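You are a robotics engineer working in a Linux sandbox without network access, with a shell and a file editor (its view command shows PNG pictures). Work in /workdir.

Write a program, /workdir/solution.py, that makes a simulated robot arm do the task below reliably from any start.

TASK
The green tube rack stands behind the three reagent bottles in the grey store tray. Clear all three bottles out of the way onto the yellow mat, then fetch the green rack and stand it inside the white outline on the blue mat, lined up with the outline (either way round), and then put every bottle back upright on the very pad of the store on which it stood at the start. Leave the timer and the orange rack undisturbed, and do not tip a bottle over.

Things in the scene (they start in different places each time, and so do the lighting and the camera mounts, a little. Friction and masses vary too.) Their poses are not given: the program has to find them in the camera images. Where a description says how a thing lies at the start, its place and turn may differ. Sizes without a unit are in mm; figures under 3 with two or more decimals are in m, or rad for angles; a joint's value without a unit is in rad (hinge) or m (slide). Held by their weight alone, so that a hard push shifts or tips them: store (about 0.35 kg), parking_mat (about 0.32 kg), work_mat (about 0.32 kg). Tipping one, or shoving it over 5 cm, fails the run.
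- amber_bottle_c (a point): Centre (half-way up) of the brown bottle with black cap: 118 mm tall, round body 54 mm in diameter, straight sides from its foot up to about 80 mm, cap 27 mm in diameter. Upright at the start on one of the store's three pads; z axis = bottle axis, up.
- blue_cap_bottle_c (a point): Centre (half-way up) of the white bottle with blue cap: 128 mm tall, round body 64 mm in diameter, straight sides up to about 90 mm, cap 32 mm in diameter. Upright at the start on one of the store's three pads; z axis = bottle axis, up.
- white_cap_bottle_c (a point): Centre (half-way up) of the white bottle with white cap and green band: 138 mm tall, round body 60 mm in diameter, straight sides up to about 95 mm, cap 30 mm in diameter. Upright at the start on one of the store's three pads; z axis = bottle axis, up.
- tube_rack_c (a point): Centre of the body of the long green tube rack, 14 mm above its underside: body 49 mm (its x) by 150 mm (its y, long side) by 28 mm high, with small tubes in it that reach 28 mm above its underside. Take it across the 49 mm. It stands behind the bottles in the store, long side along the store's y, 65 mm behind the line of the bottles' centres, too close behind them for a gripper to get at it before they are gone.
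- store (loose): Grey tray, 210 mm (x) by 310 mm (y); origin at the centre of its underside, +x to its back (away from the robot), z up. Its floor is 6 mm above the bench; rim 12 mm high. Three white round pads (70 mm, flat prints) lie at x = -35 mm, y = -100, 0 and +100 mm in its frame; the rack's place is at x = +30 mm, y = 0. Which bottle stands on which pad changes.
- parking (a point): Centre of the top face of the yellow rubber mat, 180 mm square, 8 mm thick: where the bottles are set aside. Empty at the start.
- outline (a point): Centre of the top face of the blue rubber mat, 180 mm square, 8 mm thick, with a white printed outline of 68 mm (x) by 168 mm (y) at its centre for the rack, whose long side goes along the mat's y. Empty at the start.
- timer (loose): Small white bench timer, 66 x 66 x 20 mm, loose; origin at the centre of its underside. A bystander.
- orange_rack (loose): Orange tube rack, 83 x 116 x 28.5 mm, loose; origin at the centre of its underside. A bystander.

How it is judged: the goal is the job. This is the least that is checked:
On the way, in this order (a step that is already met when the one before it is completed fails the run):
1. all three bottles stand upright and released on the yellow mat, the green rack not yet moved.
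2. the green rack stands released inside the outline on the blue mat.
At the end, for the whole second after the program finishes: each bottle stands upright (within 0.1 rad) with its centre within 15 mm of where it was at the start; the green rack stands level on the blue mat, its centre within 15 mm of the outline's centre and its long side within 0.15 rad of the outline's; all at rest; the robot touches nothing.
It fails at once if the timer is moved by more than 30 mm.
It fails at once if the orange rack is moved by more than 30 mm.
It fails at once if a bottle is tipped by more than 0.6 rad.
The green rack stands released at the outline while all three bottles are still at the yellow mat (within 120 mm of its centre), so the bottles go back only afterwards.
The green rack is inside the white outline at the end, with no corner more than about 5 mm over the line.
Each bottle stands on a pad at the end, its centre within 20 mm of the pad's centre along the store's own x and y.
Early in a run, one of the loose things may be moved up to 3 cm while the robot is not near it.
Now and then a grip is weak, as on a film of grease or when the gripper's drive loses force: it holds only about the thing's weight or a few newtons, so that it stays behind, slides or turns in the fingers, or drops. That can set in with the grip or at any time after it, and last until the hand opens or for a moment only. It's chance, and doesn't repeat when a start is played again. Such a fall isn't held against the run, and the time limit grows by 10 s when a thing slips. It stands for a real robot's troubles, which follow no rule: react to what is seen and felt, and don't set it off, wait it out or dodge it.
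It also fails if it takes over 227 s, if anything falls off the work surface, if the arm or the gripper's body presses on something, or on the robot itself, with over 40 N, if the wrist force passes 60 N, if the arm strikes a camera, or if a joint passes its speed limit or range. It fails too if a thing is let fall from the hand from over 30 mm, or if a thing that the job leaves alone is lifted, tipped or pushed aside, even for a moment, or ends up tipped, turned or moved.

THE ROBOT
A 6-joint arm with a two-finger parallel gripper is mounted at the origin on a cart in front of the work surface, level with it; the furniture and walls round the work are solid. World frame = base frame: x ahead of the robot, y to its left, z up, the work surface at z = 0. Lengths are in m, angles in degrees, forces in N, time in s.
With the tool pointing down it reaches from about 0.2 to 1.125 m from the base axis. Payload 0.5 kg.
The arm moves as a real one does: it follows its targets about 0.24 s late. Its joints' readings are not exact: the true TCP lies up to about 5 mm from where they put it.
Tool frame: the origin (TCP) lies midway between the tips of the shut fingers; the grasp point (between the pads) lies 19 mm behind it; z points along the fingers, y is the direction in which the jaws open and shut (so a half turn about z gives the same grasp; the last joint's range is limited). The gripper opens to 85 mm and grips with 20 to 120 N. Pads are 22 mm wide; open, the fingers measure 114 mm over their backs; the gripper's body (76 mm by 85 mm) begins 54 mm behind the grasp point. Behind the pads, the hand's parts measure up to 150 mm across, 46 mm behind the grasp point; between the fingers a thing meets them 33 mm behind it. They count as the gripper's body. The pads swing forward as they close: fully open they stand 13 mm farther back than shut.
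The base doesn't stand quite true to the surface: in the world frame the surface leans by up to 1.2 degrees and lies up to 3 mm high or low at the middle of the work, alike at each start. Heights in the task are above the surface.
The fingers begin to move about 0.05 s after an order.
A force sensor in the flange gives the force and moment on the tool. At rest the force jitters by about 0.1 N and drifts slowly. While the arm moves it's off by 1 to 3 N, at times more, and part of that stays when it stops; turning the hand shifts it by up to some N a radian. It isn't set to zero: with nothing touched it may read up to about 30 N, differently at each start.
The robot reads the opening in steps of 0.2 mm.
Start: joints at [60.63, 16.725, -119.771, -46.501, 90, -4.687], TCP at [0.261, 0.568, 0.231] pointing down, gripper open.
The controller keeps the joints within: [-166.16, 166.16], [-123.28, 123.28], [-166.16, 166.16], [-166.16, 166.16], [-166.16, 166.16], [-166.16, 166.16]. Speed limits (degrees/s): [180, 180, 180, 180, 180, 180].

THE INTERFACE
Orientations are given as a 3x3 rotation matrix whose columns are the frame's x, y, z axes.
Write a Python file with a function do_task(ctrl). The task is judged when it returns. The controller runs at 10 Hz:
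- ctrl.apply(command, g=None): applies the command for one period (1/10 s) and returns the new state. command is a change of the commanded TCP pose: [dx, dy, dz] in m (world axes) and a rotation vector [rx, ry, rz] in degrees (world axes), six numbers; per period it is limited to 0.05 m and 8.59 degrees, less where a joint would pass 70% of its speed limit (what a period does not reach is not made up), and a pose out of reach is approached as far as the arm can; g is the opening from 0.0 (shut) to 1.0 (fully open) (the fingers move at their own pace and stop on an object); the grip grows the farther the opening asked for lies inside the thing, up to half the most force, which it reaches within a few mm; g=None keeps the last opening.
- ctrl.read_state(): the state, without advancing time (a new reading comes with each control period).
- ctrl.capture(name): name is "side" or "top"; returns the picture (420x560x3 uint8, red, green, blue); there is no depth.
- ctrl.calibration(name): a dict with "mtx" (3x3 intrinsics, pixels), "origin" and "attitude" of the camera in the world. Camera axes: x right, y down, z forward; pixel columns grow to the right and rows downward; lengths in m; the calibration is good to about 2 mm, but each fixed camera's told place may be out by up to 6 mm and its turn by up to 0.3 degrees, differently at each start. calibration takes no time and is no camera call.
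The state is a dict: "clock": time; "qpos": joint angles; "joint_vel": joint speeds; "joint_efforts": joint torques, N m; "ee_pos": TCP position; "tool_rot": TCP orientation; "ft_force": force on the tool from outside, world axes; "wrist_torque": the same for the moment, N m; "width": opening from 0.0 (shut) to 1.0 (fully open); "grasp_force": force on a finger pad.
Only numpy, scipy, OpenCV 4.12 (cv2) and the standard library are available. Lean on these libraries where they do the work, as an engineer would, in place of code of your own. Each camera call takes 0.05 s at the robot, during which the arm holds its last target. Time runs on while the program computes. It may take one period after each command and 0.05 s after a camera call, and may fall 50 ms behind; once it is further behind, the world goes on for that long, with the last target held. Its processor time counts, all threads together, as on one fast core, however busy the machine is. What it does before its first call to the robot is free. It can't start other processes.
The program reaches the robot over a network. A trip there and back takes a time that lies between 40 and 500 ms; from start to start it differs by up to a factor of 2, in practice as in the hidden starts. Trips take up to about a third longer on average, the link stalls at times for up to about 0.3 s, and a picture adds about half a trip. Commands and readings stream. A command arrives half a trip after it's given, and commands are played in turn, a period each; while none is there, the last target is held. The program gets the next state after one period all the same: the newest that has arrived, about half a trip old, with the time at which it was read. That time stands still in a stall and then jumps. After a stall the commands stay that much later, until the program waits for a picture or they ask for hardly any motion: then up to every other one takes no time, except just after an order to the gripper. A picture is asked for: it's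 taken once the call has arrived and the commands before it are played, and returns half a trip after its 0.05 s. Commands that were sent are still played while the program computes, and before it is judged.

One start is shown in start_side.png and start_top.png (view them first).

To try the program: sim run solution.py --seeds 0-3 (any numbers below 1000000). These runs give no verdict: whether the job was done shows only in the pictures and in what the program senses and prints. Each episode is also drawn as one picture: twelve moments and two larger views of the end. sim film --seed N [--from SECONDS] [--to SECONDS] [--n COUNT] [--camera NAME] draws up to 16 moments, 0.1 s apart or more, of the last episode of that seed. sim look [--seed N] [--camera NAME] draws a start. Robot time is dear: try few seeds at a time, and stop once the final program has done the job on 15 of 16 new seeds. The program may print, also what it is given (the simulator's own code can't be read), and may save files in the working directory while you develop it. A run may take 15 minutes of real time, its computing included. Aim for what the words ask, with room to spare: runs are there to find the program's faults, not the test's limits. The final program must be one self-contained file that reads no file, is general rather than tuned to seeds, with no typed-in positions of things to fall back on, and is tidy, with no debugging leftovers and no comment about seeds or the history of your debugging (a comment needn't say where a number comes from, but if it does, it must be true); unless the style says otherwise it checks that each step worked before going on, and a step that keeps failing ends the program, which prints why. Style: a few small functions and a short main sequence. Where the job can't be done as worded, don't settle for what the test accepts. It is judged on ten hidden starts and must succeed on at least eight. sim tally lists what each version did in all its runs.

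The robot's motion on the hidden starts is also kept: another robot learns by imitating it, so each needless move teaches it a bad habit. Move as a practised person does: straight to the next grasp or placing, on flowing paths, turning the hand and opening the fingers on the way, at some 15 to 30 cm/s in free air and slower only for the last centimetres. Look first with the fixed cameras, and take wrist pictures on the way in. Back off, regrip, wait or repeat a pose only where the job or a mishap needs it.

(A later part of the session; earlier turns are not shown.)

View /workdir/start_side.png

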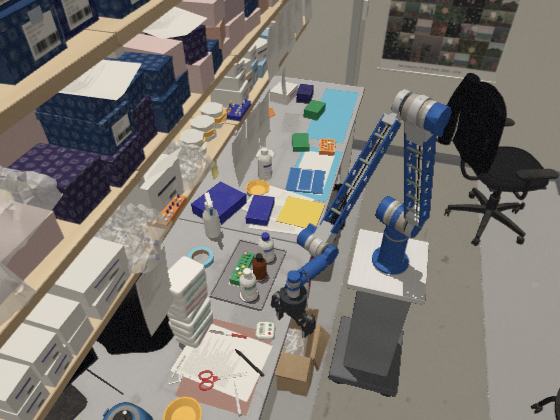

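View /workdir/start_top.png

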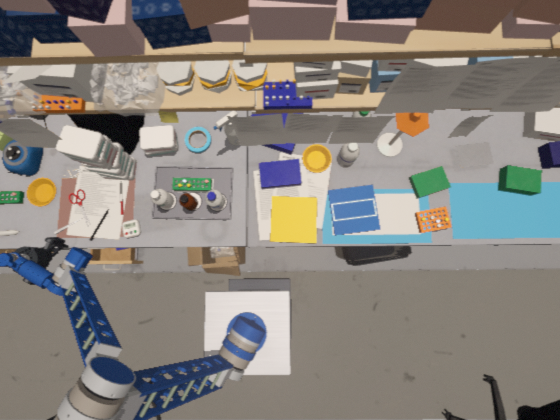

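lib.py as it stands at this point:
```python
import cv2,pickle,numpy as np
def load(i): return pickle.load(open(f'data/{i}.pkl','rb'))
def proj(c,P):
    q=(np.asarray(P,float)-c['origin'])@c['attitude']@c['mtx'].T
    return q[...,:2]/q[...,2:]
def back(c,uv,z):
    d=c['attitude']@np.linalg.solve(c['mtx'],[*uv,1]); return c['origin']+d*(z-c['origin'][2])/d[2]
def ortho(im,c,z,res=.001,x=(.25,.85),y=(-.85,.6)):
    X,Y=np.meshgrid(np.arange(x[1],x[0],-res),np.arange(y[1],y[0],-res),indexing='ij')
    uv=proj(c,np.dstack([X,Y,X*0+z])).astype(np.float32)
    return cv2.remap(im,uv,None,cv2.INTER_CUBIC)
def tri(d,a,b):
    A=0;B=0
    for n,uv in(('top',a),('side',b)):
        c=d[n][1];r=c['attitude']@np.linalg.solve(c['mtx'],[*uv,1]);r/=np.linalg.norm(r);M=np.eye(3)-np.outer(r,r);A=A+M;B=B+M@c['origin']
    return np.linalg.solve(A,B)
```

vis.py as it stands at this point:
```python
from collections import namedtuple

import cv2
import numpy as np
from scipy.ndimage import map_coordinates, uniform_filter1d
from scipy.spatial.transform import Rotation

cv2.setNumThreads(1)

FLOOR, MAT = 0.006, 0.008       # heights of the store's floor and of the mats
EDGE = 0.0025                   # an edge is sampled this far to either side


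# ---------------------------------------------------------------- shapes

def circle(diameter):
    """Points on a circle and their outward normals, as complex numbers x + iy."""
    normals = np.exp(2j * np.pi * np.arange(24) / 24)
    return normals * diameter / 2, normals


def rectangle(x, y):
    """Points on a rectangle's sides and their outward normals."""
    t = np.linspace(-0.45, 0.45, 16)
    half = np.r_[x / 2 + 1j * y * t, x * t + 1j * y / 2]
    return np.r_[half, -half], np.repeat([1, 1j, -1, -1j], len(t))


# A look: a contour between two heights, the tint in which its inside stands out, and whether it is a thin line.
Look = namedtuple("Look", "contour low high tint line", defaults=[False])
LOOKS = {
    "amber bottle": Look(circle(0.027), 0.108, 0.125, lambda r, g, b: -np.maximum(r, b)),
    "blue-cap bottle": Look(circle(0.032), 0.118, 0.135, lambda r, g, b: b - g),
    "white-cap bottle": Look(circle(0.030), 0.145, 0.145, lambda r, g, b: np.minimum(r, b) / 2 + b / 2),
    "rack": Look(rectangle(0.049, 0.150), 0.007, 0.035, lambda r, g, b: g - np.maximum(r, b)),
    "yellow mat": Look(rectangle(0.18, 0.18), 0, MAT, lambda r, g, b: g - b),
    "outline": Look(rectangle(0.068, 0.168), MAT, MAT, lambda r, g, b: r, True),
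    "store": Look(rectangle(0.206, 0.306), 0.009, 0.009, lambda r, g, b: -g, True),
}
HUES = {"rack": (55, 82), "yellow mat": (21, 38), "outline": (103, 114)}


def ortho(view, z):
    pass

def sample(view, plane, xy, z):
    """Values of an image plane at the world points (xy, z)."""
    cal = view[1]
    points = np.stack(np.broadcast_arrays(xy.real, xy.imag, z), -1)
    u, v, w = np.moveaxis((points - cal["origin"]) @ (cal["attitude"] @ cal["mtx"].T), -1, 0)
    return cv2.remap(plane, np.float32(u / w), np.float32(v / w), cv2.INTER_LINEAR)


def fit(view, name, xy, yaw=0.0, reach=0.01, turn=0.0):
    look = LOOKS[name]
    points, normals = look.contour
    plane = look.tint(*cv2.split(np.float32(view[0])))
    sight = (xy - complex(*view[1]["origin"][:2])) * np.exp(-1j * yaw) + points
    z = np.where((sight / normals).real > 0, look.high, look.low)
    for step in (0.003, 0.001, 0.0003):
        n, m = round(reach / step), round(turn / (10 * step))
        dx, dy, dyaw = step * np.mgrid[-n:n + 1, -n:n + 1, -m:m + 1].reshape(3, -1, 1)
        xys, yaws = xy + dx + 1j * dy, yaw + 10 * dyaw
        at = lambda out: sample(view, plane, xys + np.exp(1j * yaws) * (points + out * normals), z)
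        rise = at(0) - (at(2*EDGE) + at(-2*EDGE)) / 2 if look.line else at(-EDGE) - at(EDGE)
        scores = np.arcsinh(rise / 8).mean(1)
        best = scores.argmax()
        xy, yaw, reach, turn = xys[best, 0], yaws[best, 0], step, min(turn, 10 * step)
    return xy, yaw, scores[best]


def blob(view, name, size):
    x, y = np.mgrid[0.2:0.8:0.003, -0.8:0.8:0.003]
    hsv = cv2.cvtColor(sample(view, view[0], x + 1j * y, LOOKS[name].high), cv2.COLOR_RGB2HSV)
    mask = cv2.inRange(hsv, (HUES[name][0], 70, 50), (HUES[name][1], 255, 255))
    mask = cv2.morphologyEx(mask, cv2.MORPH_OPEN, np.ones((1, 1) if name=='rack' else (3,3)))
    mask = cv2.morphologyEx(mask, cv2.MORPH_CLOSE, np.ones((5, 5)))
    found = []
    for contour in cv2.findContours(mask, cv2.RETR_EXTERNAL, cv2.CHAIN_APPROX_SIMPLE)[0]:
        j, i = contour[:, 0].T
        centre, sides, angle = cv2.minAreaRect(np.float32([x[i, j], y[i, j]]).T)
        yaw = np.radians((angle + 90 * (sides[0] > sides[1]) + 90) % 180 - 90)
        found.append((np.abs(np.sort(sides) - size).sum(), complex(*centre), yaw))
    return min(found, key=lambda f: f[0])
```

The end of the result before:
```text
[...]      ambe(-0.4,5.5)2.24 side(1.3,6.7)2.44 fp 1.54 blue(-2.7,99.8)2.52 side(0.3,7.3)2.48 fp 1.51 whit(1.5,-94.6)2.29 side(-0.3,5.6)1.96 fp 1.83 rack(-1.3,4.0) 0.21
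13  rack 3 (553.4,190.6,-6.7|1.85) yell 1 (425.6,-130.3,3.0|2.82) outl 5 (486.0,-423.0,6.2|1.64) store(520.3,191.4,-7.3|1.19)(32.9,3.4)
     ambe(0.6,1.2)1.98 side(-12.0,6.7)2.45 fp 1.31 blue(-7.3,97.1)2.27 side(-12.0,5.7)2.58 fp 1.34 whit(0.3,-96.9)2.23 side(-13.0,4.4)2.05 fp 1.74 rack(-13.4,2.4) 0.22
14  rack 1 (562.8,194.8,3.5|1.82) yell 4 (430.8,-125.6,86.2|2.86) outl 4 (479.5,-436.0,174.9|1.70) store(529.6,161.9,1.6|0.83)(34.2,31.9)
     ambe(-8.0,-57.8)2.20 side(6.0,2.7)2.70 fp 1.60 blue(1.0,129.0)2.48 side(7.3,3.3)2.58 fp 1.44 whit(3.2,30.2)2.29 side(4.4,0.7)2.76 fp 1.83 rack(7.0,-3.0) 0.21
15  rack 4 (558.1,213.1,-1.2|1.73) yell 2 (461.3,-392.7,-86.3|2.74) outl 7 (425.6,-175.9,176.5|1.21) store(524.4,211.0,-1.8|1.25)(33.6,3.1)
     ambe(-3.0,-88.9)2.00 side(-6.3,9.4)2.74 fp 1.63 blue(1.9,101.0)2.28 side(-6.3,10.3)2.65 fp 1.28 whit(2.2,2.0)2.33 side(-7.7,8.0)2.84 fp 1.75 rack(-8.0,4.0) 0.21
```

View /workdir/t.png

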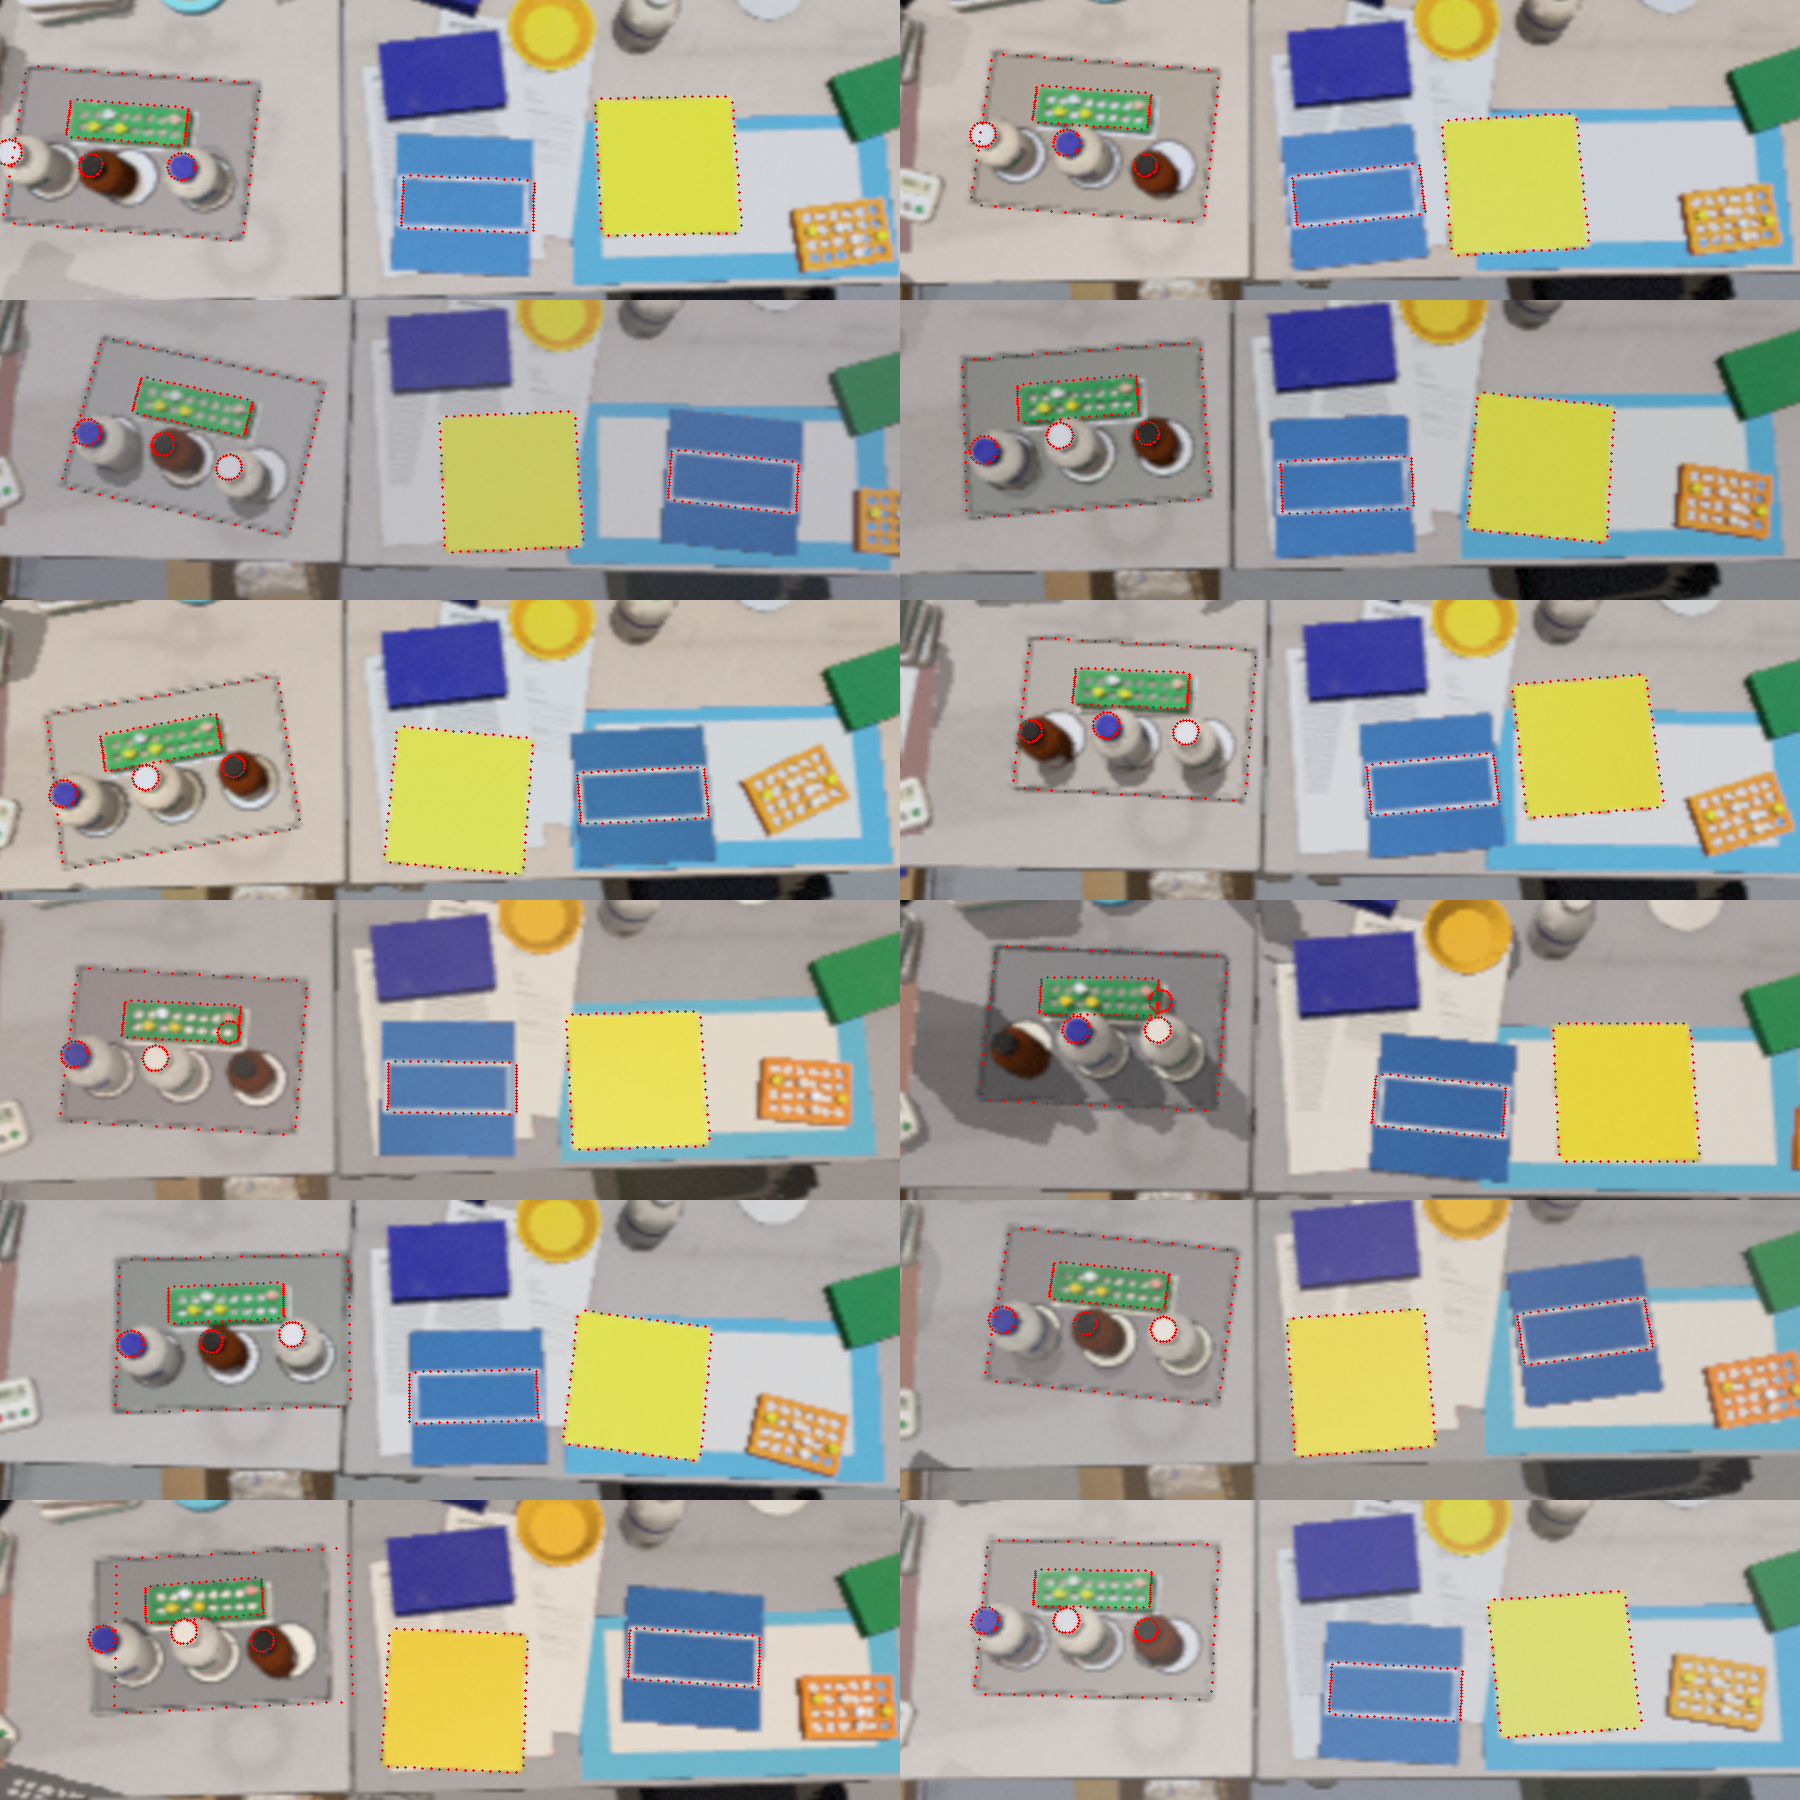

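```bash
cd /workdir; sed -i 's/rectangle(0.068, 0.168)/rectangle(0.064, 0.164)/; s/at(0) - (at(2\*EDGE) + at(-2\*EDGE)) \/ 2/at(0) - np.maximum(at(2*EDGE), at(-2*EDGE))/; s/lambda r, g, b: -np.maximum(r, b))/lambda r, g, b: -np.maximum(np.maximum(r,g), b))/' vis.py
cat > a3.py <<'E'
from lib import *; from vis import *
np.set_printoptions(precision=1,suppress=True,linewidth=200)
rows=[];caps={}
for i in range(16):
    d=load(i);v=d['top'];R={}
    for n,sz in(('rack',(.049,.15)),('yellow mat',(.18,.18)),('outline',(.18,.18))):
        e,xy,yaw=blob(v,n,sz)
        R[n]=max((fit(v,n,xy,yaw+k,.009,.06) for k in ((0,np.pi/2) if n=='outline' else (0,))),key=lambda r:r[2])
    xy,yaw,_=R['rack'];R['store']=S=fit(v,'store',xy-.03*np.exp(1j*yaw),yaw,.036,.09)
    for n in list(LOOKS)[:3]: R[n]=fit(v,n,S[0],0,.15)
    print(i,np.round((xy-S[0])/np.exp(1j*S[1])*1e3,1),[round(float(r[2]),2) for r in R.values()])
    for n,r in R.items():
        q=fit(d['side'],n,r[0],r[1],.039);z=LOOKS[n].high
        P=tri(d,proj(v[1],[r[0].real,r[0].imag,z]),proj(d['side'][1],[q[0].real,q[0].imag,z]))-[0,0,z]
        k=n if n not in('yellow mat','outline') else 'near' if P[1]>-.3 else 'far'
        caps.setdefault(k,[]).append(P*1e3)
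for k,p in caps.items(): print(k,np.mean(p,0),np.median(p,0)[2],np.std(p,0)[2])
# best sizes
for n,xs,ys in(('store',range(200,214,2),range(300,314,2)),('outline',range(60,70,2),range(158,170,2))):
  T=np.zeros((len(xs),len(ys)))
  for i in range(16):
    v=load(i)['top']
    if n=='store': e,xy,yaw=blob(v,'rack',(.049,.15)); xy-=.03*np.exp(1j*yaw)
    else: e,xy,yaw=blob(v,n,(.18,.18)); yaw=(yaw+np.pi/4)%(np.pi/2)-np.pi/4
    for a,x in enumerate(xs):
      for b,y in enumerate(ys):
        LOOKS[n]=LOOKS[n]._replace(contour=rectangle(x/1e3,y/1e3)); T[a,b]+=fit(v,n,xy,yaw,.009,.06)[2]
  print(n,xs,ys);print(T)
E
python3 a3.py
cat > probe.py <<'E'
import numpy as np,pickle
from scipy.spatial.transform import Rotation as Ro
from scipy.ndimage import uniform_filter1d
def do_task(ctrl):
    s=ctrl.read_state();p=s['ee_pos'].copy();L=[];I=[]
    R=np.array([[0,1,0],[1,0,0],[0,0,-1.]]); rv=Ro.from_matrix(R@s['tool_rot'].T).as_rotvec(degrees=True)
    def st(d,r=np.zeros(3),g=None):
        nonlocal p
        s=ctrl.apply(np.r_[d,r],g);p=p+d;L.append(np.r_[s['clock'],p,s['ee_pos'],s['ft_force'],s['width'],s['qpos']]);return s
    def go(q,n,r=np.zeros(3),g=None):
        d=np.array(q)-p
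        for w in np.diff((1-np.cos(np.linspace(0,np.pi,n+1)))/2): st(d*w,r*w,g)
    go([.36,.3,.23],15,rv,0)
    for x,y in((.35,.25),(.44,-.16),(.44,-.43)):
        go([p[0],p[1],.2],8);go([x,y,.2],18);go([x,y,.022 if y<0 else .005],12)
        for _ in range(5): s=st(np.zeros(3))
        I.append({c:(ctrl.capture(c),ctrl.calibration(c)) for c in('top','side')})
        f=s['ft_force'][2]
        while st(np.array([0,0,-.0005]))['ft_force'][2]-f<2 and p[2]>-.02: pass
        print(np.round(np.array(L)[-1,:7],4))
        for _ in range(8): st(np.array([0,0,.0005]))
    pickle.dump((np.array(L),I),open('data/probe.pkl','wb'))
E
sim run probe.py --seeds 3
```

```bash
cd /workdir; python3 -c "
from lib import *
np.set_printoptions(precision=1,suppress=True,linewidth=200,threshold=99999)
L,I=load('probe');L[:,1:7]*=1e3;L[:,10]*=85
print(L[:150,:11])
cv2.imwrite('t.png',np.vstack([np.hstack([d[c][0][...,::-1] for d in I]) for c in('top','side')]))"
```

View /workdir/t.png

```text
0 (34.5+4.1j) [1.95, 3.02, 2.28, 0.34, 2.11, 2.53, 2.25]
1 (34.1-14.2j) [2.03, 2.89, 1.99, 0.38, 2.22, 2.47, 2.32]
2 (34+4.6j) [2.0, 2.97, 2.43, 0.86, 1.97, 2.46, 2.3]
3 (32.9+15.3j) [2.01, 2.82, 2.06, 0.37, 2.09, 2.51, 2.25]
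4 (-0.6-28.3j) [1.93, 2.98, 1.97, 0.08, 2.52, 2.66, 2.47]
5 (34.4-14j) [1.94, 2.93, 1.77, 0.05, 2.3, 2.53, 2.32]
6 (32.9-15j) [1.75, 2.8, 1.67, 0.66, 2.0, 2.31, 2.05]
7 (58.3+39.9j) [1.76, 3.07, 1.86, 0.57, 2.02, 2.49, 2.45]
8 (33.5+3.8j) [2.0, 2.91, 1.99, 0.52, 2.29, 2.58, 2.5]
9 (33.6-14.1j) [2.02, 2.93, 2.24, 0.73, 2.37, 2.54, 2.31]
10 18j [1.95, 2.93, 1.43, -0.02, 1.95, 2.27, 2.01]
11 (35.1+5.8j) [1.81, 2.98, 1.85, 0.42, 1.81, 2.44, 2.34]
12 (34.3+5.3j) [1.92, 2.98, 1.2, 0.39, 2.24, 2.52, 2.29]
13 (33.4-29.6j) [1.85, 2.82, 1.76, 0.08, 1.98, 2.27, 2.23]
14 (53.2+33.2j) [1.82, 2.86, 2.15, 0.18, 2.2, 2.47, 2.29]
15 (33.8-15.3j) [1.73, 2.74, 1.5, 0.34, 2.0, 2.28, 2.33]
rack [533.8 203.   -5.8] -4.955320428958746 7.014817687097495
far [ 457.8 -420.1   -2.6] -1.582387109796568 13.70008796441665
near [ 429.1 -163.3   -7.4] -5.3372068739510965 13.059568313190448
store [500.7 203.7  -8. ] -9.807121124422268 16.95987440802409
amber bottle [465.1 175.7 -10.3] -9.725506183583295 7.549717176243785
blue-cap bottle [465.1 265.4  -9.7] -9.365649332511856 6.286392402843559
white-cap bottle [463.1 174.8  -8.6] -7.653545908080538 7.044312771537832
store range(200, 214, 2) range(300, 314, 2)
[[ 9.5  9.3  7.4  5.2  3.5  3.3  4.6]
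 [11.4 11.2  9.3  6.9  5.   4.8  5.9]
 [11.1 10.9  8.9  6.5  4.8  4.5  5.2]
 [ 9.   8.8  6.9  4.5  2.9  2.7  3.7]
 [ 5.   4.7  2.9  0.5 -1.  -1.1 -0.2]
 [ 2.5  2.4  0.5 -1.8 -3.2 -3.1 -2.1]
 [ 4.6  4.2  2.3  0.3 -1.4 -1.3 -0.3]]
outline range(60, 70, 2) range(158, 170, 2)
[[ 6.5 12.  17.4 18.3 15.   8.8]
 [15.8 21.6 26.8 27.6 24.  17.6]
 [18.8 24.6 29.6 30.1 26.3 19.9]
 [16.3 22.2 26.9 27.2 23.2 16.7]
 [ 7.5 13.1 17.6 17.6 13.5  7.2]]
seed 3: ran (31.62 s)
  peaks (forces smoothed over 0.04 s; joint_speed as a share of its limit): {'wrist_N': 18.9, 'joint_speed': 0.42}
  printed:
    [ 9.3167e+00  3.5000e-01  2.5000e-01 -1.0000e-02  3.5030e-01  2.5070e-01
     -6.1000e-03]
    [ 1.96417e+01  4.40000e-01 -1.60000e-01 -0.00000e+00  4.40500e-01
     -1.59400e-01  3.50000e-03]
    [ 2.93333e+01  4.40000e-01 -4.30000e-01  2.00000e-03  4.40000e-01
     -4.28900e-01  5.00000e-03]
seed 3 drawn, picture: /workdir/pics/film_17_3.png
1 run
```

```text
[[   0.   261.7  564.3  230.2  260.6  567.2  230.2    2.8    0.1    0.6   85.1]
 [   0.1  264.9  555.7  230.2  260.8  567.5  230.5    2.1   -0.     0.1   85.1]
 [   0.2  270.1  541.7  230.2  260.9  567.7  230.6    2.1    0.1    0.1   72.8]
 [   0.3  277.   523.   230.2  261.5  567.4  230.7    1.7    0.4    0.7   58.7]
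 [   0.4  285.5  500.4  230.1  263.7  564.3  231.1    1.7    2.    -0.3   46.4]
 [   0.5  294.9  474.9  230.1  266.7  555.1  230.8    1.3   -0.7    0.    30.6]
 [   0.6  305.1  447.6  230.1  272.1  540.4  230.9    2.     0.8    1.6   12.3]
 [   0.7  315.5  419.6  230.1  278.7  523.6  231.1    1.8    1.5   -0.3    0.2]
 [   0.8  325.7  392.3  230.1  286.1  504.7  231.3    2.6    2.5   -1.8    0. ]
 [   0.9  335.2  366.8  230.   295.4  481.   231.4    1.8    0.7   -0.3    0. ]
 [   1.   343.6  344.2  230.   306.2  453.   231.5    1.5    1.6   -1.8    0. ]
 [   1.1  350.5  325.5  230.   315.6  428.5  231.6    2.4    0.4   -1.6    0. ]
 [   1.2  355.7  311.6  230.   325.5  402.   231.6    1.7   -0.2   -0.1    0. ]
 [   1.3  358.9  302.9  230.   334.7  377.1  231.6    2.     0.     1.     0. ]
 [   1.4  360.   300.   230.   342.2  356.4  231.6    2.9    0.2    0.2    0. ]
 [   1.5  360.   300.   228.9  348.6  338.6  231.6    1.3   -1.1   -1.     0. ]
 [   1.6  360.   300.   225.6  354.7  321.1  231.6    1.1   -0.3    0.4    0. ]
 [   1.7  360.   300.   220.7  358.   311.4  231.5    2.9   -0.7    1.2    0. ]
 [   1.8  360.   300.   215.   359.6  306.1  231.1    2.    -0.2    0.4    0. ]
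 [   1.9  360.   300.   209.3  360.2  303.4  230.     1.9    0.    -0.4    0. ]
 [   2.   360.   300.   204.4  360.4  302.2  229.4    2.1    0.5    0.6    0. ]
 [   2.1  360.   300.   201.1  360.7  301.7  226.7    1.     0.4    0.8    0. ]
 [   2.2  360.   300.   200.   360.5  301.2  219.9    2.     0.5    0.6    0. ]
 [   2.3  359.9  299.6  200.   360.4  301.   214.     2.4   -0.3    0.1    0. ]
 [   2.4  359.7  298.5  200.   360.3  300.8  208.1    2.4   -0.3    0.7    0. ]
 [   2.5  359.3  296.7  200.   360.3  300.7  204.5    1.5    0.1    0.3    0. ]
 [   2.6  358.8  294.2  200.   360.3  300.5  202.5    2.1    0.5    0.2    0. ]
 [   2.7  358.2  291.1  200.   360.3  300.1  201.8    1.6    0.6    0.     0. ]
 [   2.8  357.5  287.5  200.   360.1  299.1  201.3    1.8    0.1    0.6    0. ]
 [   2.9  356.7  283.6  200.   359.7  297.3  200.3    1.9    0.5   -0.2    0. ]
 [   3.   355.9  279.3  200.   359.1  295.   199.     2.    -0.1   -0.3    0. ]
 [   3.1  355.   275.   200.   358.5  292.5  197.9    1.2   -0.1   -0.2    0. ]
 [   3.2  354.1  270.7  200.   357.8  288.7  198.2    2.2   -0.5    0.6    0. ]
 [   3.3  353.3  266.4  200.   357.1  284.7  199.4    1.8    0.1    0.1    0. ]
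 [   3.4  352.5  262.5  200.   356.5  281.4  200.1    1.7    0.2   -0.     0. ]
 [   3.5  351.8  258.9  200.   355.7  276.9  200.8    1.9    0.6    0.2    0. ]
 [   3.6  351.2  255.8  200.   354.8  272.7  201.1    1.9    0.6   -0.6    0. ]
 [   3.7  350.7  253.3  200.   354.   268.5  201.2    1.7    0.4    0.2    0. ]
 [   3.8  350.3  251.5  200.   353.2  264.3  201.2    2.3    0.7   -0.1    0. ]
 [   3.9  350.1  250.4  200.   352.5  261.   201.2    2.4    1.2    0.4    0. ]
 [   4.   350.   250.   200.   351.9  257.7  201.2    2.3    0.3    0.     0. ]
 [   4.1  350.   250.   196.7  351.4  255.5  201.2    1.8    0.3    0.7    0. ]
 [   4.2  350.   250.   186.9  351.   253.6  201.2    2.3    0.7    0.3    0. ]
 [   4.3  350.   250.   171.4  350.7  252.1  201.1    1.6    0.2   -0.     0. ]
 [   4.4  350.   250.   151.3  350.8  251.5  201.     1.4    0.6    0.4    0. ]
 [   4.5  350.   250.   127.7  351.3  251.6  198.9    1.6    0.4    1.7    0. ]
 [   4.6  350.   250.   102.5  351.5  251.6  192.7    2.1    0.5    1.6    0. ]
 [   4.7  350.   250.    77.3  352.   251.7  177.2    1.9    1.3    0.5    0. ]
 [   4.8  350.   250.    53.8  352.4  252.   164.1    2.4   -0.     0.3    0. ]
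 [   4.9  350.   250.    33.6  353.1  252.3  136.     2.8    0.2   -1.3    0. ]
 [   5.   350.   250.    18.1  353.5  252.5  110.5    2.7    0.3   -1.2    0. ]
 [   5.1  350.   250.     8.3  353.7  252.6   90.7    3.2   -0.7    0.1    0. ]
 [   5.2  350.   250.     5.   353.6  252.5   66.1    1.9   -2.2    0.2    0. ]
 [   5.3  350.   250.     5.   353.2  252.3   46.3    1.5   -1.1    0.4    0. ]
 [   5.4  350.   250.     5.   352.7  252.    32.9    2.2    0.1    0.4    0. ]
 [   5.5  350.   250.     5.   352.1  251.7   19.9    1.6    0.5    0.3    0. ]
 [   5.6  350.   250.     5.   351.7  251.5   14.2    1.5    0.1    1.2    0. ]
 [   5.7  350.   250.     5.   351.3  251.3   10.3    1.6   -0.3    2.3    0. ]
 [   6.5  350.   250.     4.5  350.3  250.7    6.1    1.5    0.6    1.     0. ]
 [   6.5  350.   250.     4.   350.3  250.8    6.1    1.7    0.6    0.5    0. ]
 [   6.7  350.   250.     3.5  350.4  250.8    6.1    1.5    1.     0.9    0. ]
 [   6.7  350.   250.     3.   350.3  250.8    6.     1.8    0.7    1.     0. ]
 [   6.8  350.   250.     2.5  350.3  250.7    5.7    1.4    0.6    0.6    0. ]
 [   6.9  350.   250.     2.   350.3  250.7    5.3    1.6    0.7    1.     0. ]
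 [   7.   350.   250.     1.5  350.2  250.7    4.7    1.5    0.4    1.1    0. ]
 [   7.1  350.   250.     1.   350.1  250.6    4.3    1.5    0.     0.3    0. ]
 [   7.2  350.   250.     0.5  350.1  250.6    3.8    1.8   -0.2    0.8    0. ]
 [   7.3  350.   250.     0.   350.   250.6    3.4    1.2    0.2    0.4    0. ]
 [   7.4  350.   250.    -0.5  350.   250.5    2.8    1.1    0.2    0.5    0. ]
 [   7.5  350.   250.    -1.   349.9  250.5    2.3    1.7   -0.     0.3    0. ]
 [   7.6  350.   250.    -1.5  349.9  250.4    1.8    1.2   -0.1    0.3    0. ]
 [   7.8  350.   250.    -2.   349.8  250.4    1.4    1.6    0.2    0.5    0. ]
 [   7.8  350.   250.    -2.5  349.8  250.4    1.     1.4    0.     0.7    0. ]
 [   7.9  350.   250.    -3.   349.7  250.3    0.4    1.3    0.     0.8    0. ]
 [   8.1  350.   250.    -3.5  349.6  250.3   -0.1    1.7    0.     0.8    0. ]
 [   8.2  350.   250.    -4.   349.6  250.2   -0.6    1.5   -0.     0.5    0. ]
 [   8.3  350.   250.    -4.5  349.5  250.2   -1.2    0.8    0.4    0.7    0. ]
 [   8.3  350.   250.    -5.   349.4  250.2   -1.5    1.3   -0.4    0.5    0. ]
 [   8.5  350.   250.    -5.5  349.5  250.2   -2.2    1.2   -0.1    0.7    0. ]
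 [   8.6  350.   250.    -6.   350.1  250.5   -2.6    1.8    0.3   -0.2    0. ]
 [   8.7  350.   250.    -6.5  350.3  250.6   -3.     1.6    0.4    0.4    0. ]
 [   8.8  350.   250.    -7.   350.4  250.6   -3.5    1.4    0.5    0.2    0. ]
 [   8.8  350.   250.    -7.5  350.4  250.7   -4.     1.4    0.3    0.3    0. ]
 [   8.9  350.   250.    -8.   350.4  250.7   -4.5    1.2    0.5    0.6    0. ]
 [   9.   350.   250.    -8.5  350.4  250.7   -5.     1.4    0.8    0.5    0. ]
 [   9.2  350.   250.    -9.   350.4  250.7   -5.5    0.9    0.2    1.5   -0. ]
 [   9.2  350.   250.    -9.5  350.3  250.7   -5.9   -0.3    0.4    3.3   -0. ]
 [   9.3  350.   250.   -10.   350.3  250.7   -6.1   -0.8   -0.1    4.5   -0. ]
 [   9.4  350.   250.    -9.5  350.4  250.7   -6.5   -2.4   -0.8    9.    -0. ]
 [   9.5  350.   250.    -9.   350.5  250.8   -6.6   -3.9   -1.4   12.2   -0. ]
 [   9.7  350.   250.    -8.5  350.7  250.9   -6.8   -4.    -1.    13.9   -0. ]
 [   9.8  350.   250.    -8.   350.7  250.9   -6.8   -4.8   -1.6   16.4   -0. ]
 [   9.8  350.   250.    -7.5  350.8  251.    -6.8   -3.4    0.    12.4   -0. ]
 [   9.9  350.   250.    -7.   350.8  251.    -6.8   -3.5   -0.4   12.5   -0. ]
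 [  10.1  350.   250.    -6.5  350.8  251.    -6.8   -3.7   -0.1   12.6   -0. ]
 [  10.2  350.   250.    -6.   350.8  251.    -6.8   -3.4   -0.2   12.2   -0. ]
 [  10.2  350.   250.     1.8  350.7  251.    -6.9   -3.     0.3   10.8   -0. ]
 [  10.3  350.   250.    24.2  350.3  250.7   -7.4   -1.1    0.9    4.9   -0. ]
 [  10.4  350.   250.    57.6  349.6  250.3   -8.     0.2    0.1   -0.1   -0. ]
 [  10.6  350.   250.    97.   348.9  249.8   -7.4    1.2    0.6   -0.5    0. ]
 [  10.7  350.   250.   136.4  349.6  250.2    0.     0.2    0.2   -2.9    0. ]
 [  10.7  350.   250.   169.8  350.5  250.7   14.4    2.6    1.2   -2.5    0. ]
 [  10.9  350.   250.   192.2  350.2  250.6   43.3    2.5    1.5   -1.6   -0. ]
 [  10.9  350.   250.   200.   351.6  251.3   73.     2.2    0.8   -1.4    0. ]
 [  11.1  350.7  246.9  200.   353.   252.1  111.     1.1    1.6    1.5    0. ]
 [  11.1  352.7  237.6  200.   353.2  252.2  119.7    1.9    1.7   -1.7    0. ]
 [  11.2  356.   222.5  200.   353.2  252.2  167.8    1.1    1.6    0.5    0. ]
 [  11.3  360.5  202.   200.   352.4  251.3  184.5    1.6    1.2    0.9    0. ]
 [  11.4  366.1  176.8  200.   352.   247.8  192.8    0.8    1.4    0.1    0. ]
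 [  11.5  372.5  147.5  200.   353.1  242.2  196.5    0.7    1.4    0.3    0. ]
 [  11.7  379.6  115.1  200.   358.8  230.   200.9    2.9    0.2   -0.2    0. ]
 [  11.8  387.2   80.6  200.   363.6  211.4  202.2    2.     0.8   -0.4    0. ]
 [  11.8  395.    45.   200.   367.9  193.2  202.4    2.1    2.1   -1.4    0. ]
 [  11.9  402.8    9.4  200.   374.6  165.1  202.6    3.4    2.2   -0.8    0. ]
 [  12.1  410.4  -25.1  200.   382.2  132.9  202.7    1.6    0.6   -0.8    0. ]
 [  12.1  417.5  -57.5  200.   388.4  106.1  202.8    2.9    0.7    1.5    0. ]
 [  12.2  423.9  -86.8  200.   395.8   72.2  202.8    1.6    0.7    1.7    0. ]
 [  12.3  429.5 -112.   200.   401.1   34.9  202.9    1.7    1.     0.     0. ]
 [  12.4  434.  -132.5  200.   407.     3.7  203.6    2.3    0.3   -0.9    0. ]
 [  12.5  437.3 -147.6  200.   414.1  -29.1  204.3    2.7   -0.     0.4    0. ]
 [  12.6  439.3 -156.9  200.   420.6  -59.9  204.6    2.9   -1.     0.7    0. ]
 [  12.8  440.  -160.   200.   426.6  -89.6  204.7    2.7   -0.8   -0.2    0. ]
 [  12.8  440.  -160.   197.   430.8 -111.1  204.7    1.3   -0.     0.1    0. ]
 [  12.9  440.  -160.   188.1  434.6 -131.3  204.7    3.6    0.7    0.     0. ]
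 [  13.   440.  -160.   173.9  436.7 -142.6  204.4    2.4    0.1    0.6    0. ]
 [  13.2  440.  -160.   155.5  438.6 -152.5  202.4    2.     0.3    0.     0. ]
 [  13.3  440.  -160.   134.   439.2 -156.   198.3    0.4   -0.6   -0.7    0. ]
 [  13.3  440.  -160.   111.   441.4 -158.1  195.1    1.1    0.5    1.3    0. ]
 [  13.4  440.  -160.    88.   444.4 -160.5  183.2    2.    -0.     1.1    0. ]
 [  13.6  440.  -160.    66.5  444.8 -161.   166.3    1.    -0.4   -1.6    0. ]
 [  13.7  440.  -160.    48.1  445.2 -161.3  147.3    1.9    0.1    1.2    0. ]
 [  13.7  440.  -160.    33.9  445.4 -161.4  133.3    0.8   -0.3   -0.6    0. ]
 [  13.8  440.  -160.    25.   445.6 -161.6  105.9    1.5   -1.6   -0.5    0. ]
 [  14.   440.  -160.    22.   445.4 -161.5   82.7    1.     0.     1.1    0. ]
 [  14.1  440.  -160.    22.   445.1 -161.4   63.4   -1.1    0.6    1.     0. ]
 [  14.1  440.  -160.    22.   444.7 -161.2   49.9   -0.3    0.2    0.6    0. ]
 [  14.2  440.  -160.    22.   444.2 -161.    37.6    1.3   -0.2   -1.4    0. ]
 [  14.3  440.  -160.    22.   443.4 -160.7   30.1    2.6    0.3   -0.5    0. ]
 [  14.4  440.  -160.    22.   442.4 -160.2   26.8    2.5   -0.2    0.3    0. ]
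 [  15.3  440.  -160.    21.5  440.4 -159.4   23.2    1.4    0.1    0.5    0. ]
 [  15.4  440.  -160.    21.   440.4 -159.3   23.2    1.7    0.2    0.2    0. ]
 [  15.5  440.  -160.    20.5  440.4 -159.3   23.1    1.8   -0.1    0.2    0. ]
 [  15.6  440.  -160.    20.   440.4 -159.3   22.9    1.7    0.2    0.5    0. ]
 [  15.7  440.  -160.    19.5  440.4 -159.3   22.5    2.3   -0.1    0.2    0. ]
 [  15.8  440.  -160.    19.   440.4 -159.3   22.1    2.5   -0.2    0.3    0. ]
 [  15.9  440.  -160.    18.5  440.3 -159.3   21.6    1.9   -0.1    1.     0. ]
 [  16.   440.  -160.    18.   440.3 -159.3   21.1    1.7   -0.4    0.5    0. ]
 [  16.1  440.  -160.    17.5  440.3 -159.3   20.6    2.2   -0.3    0.4    0. ]
 [  16.2  440.  -160.    17.   440.3 -159.3   20.1    2.4   -0.3    1.     0. ]
 [  16.3  440.  -160.    16.5  440.3 -159.2   19.7    1.9    0.     0.8    0. ]]
```

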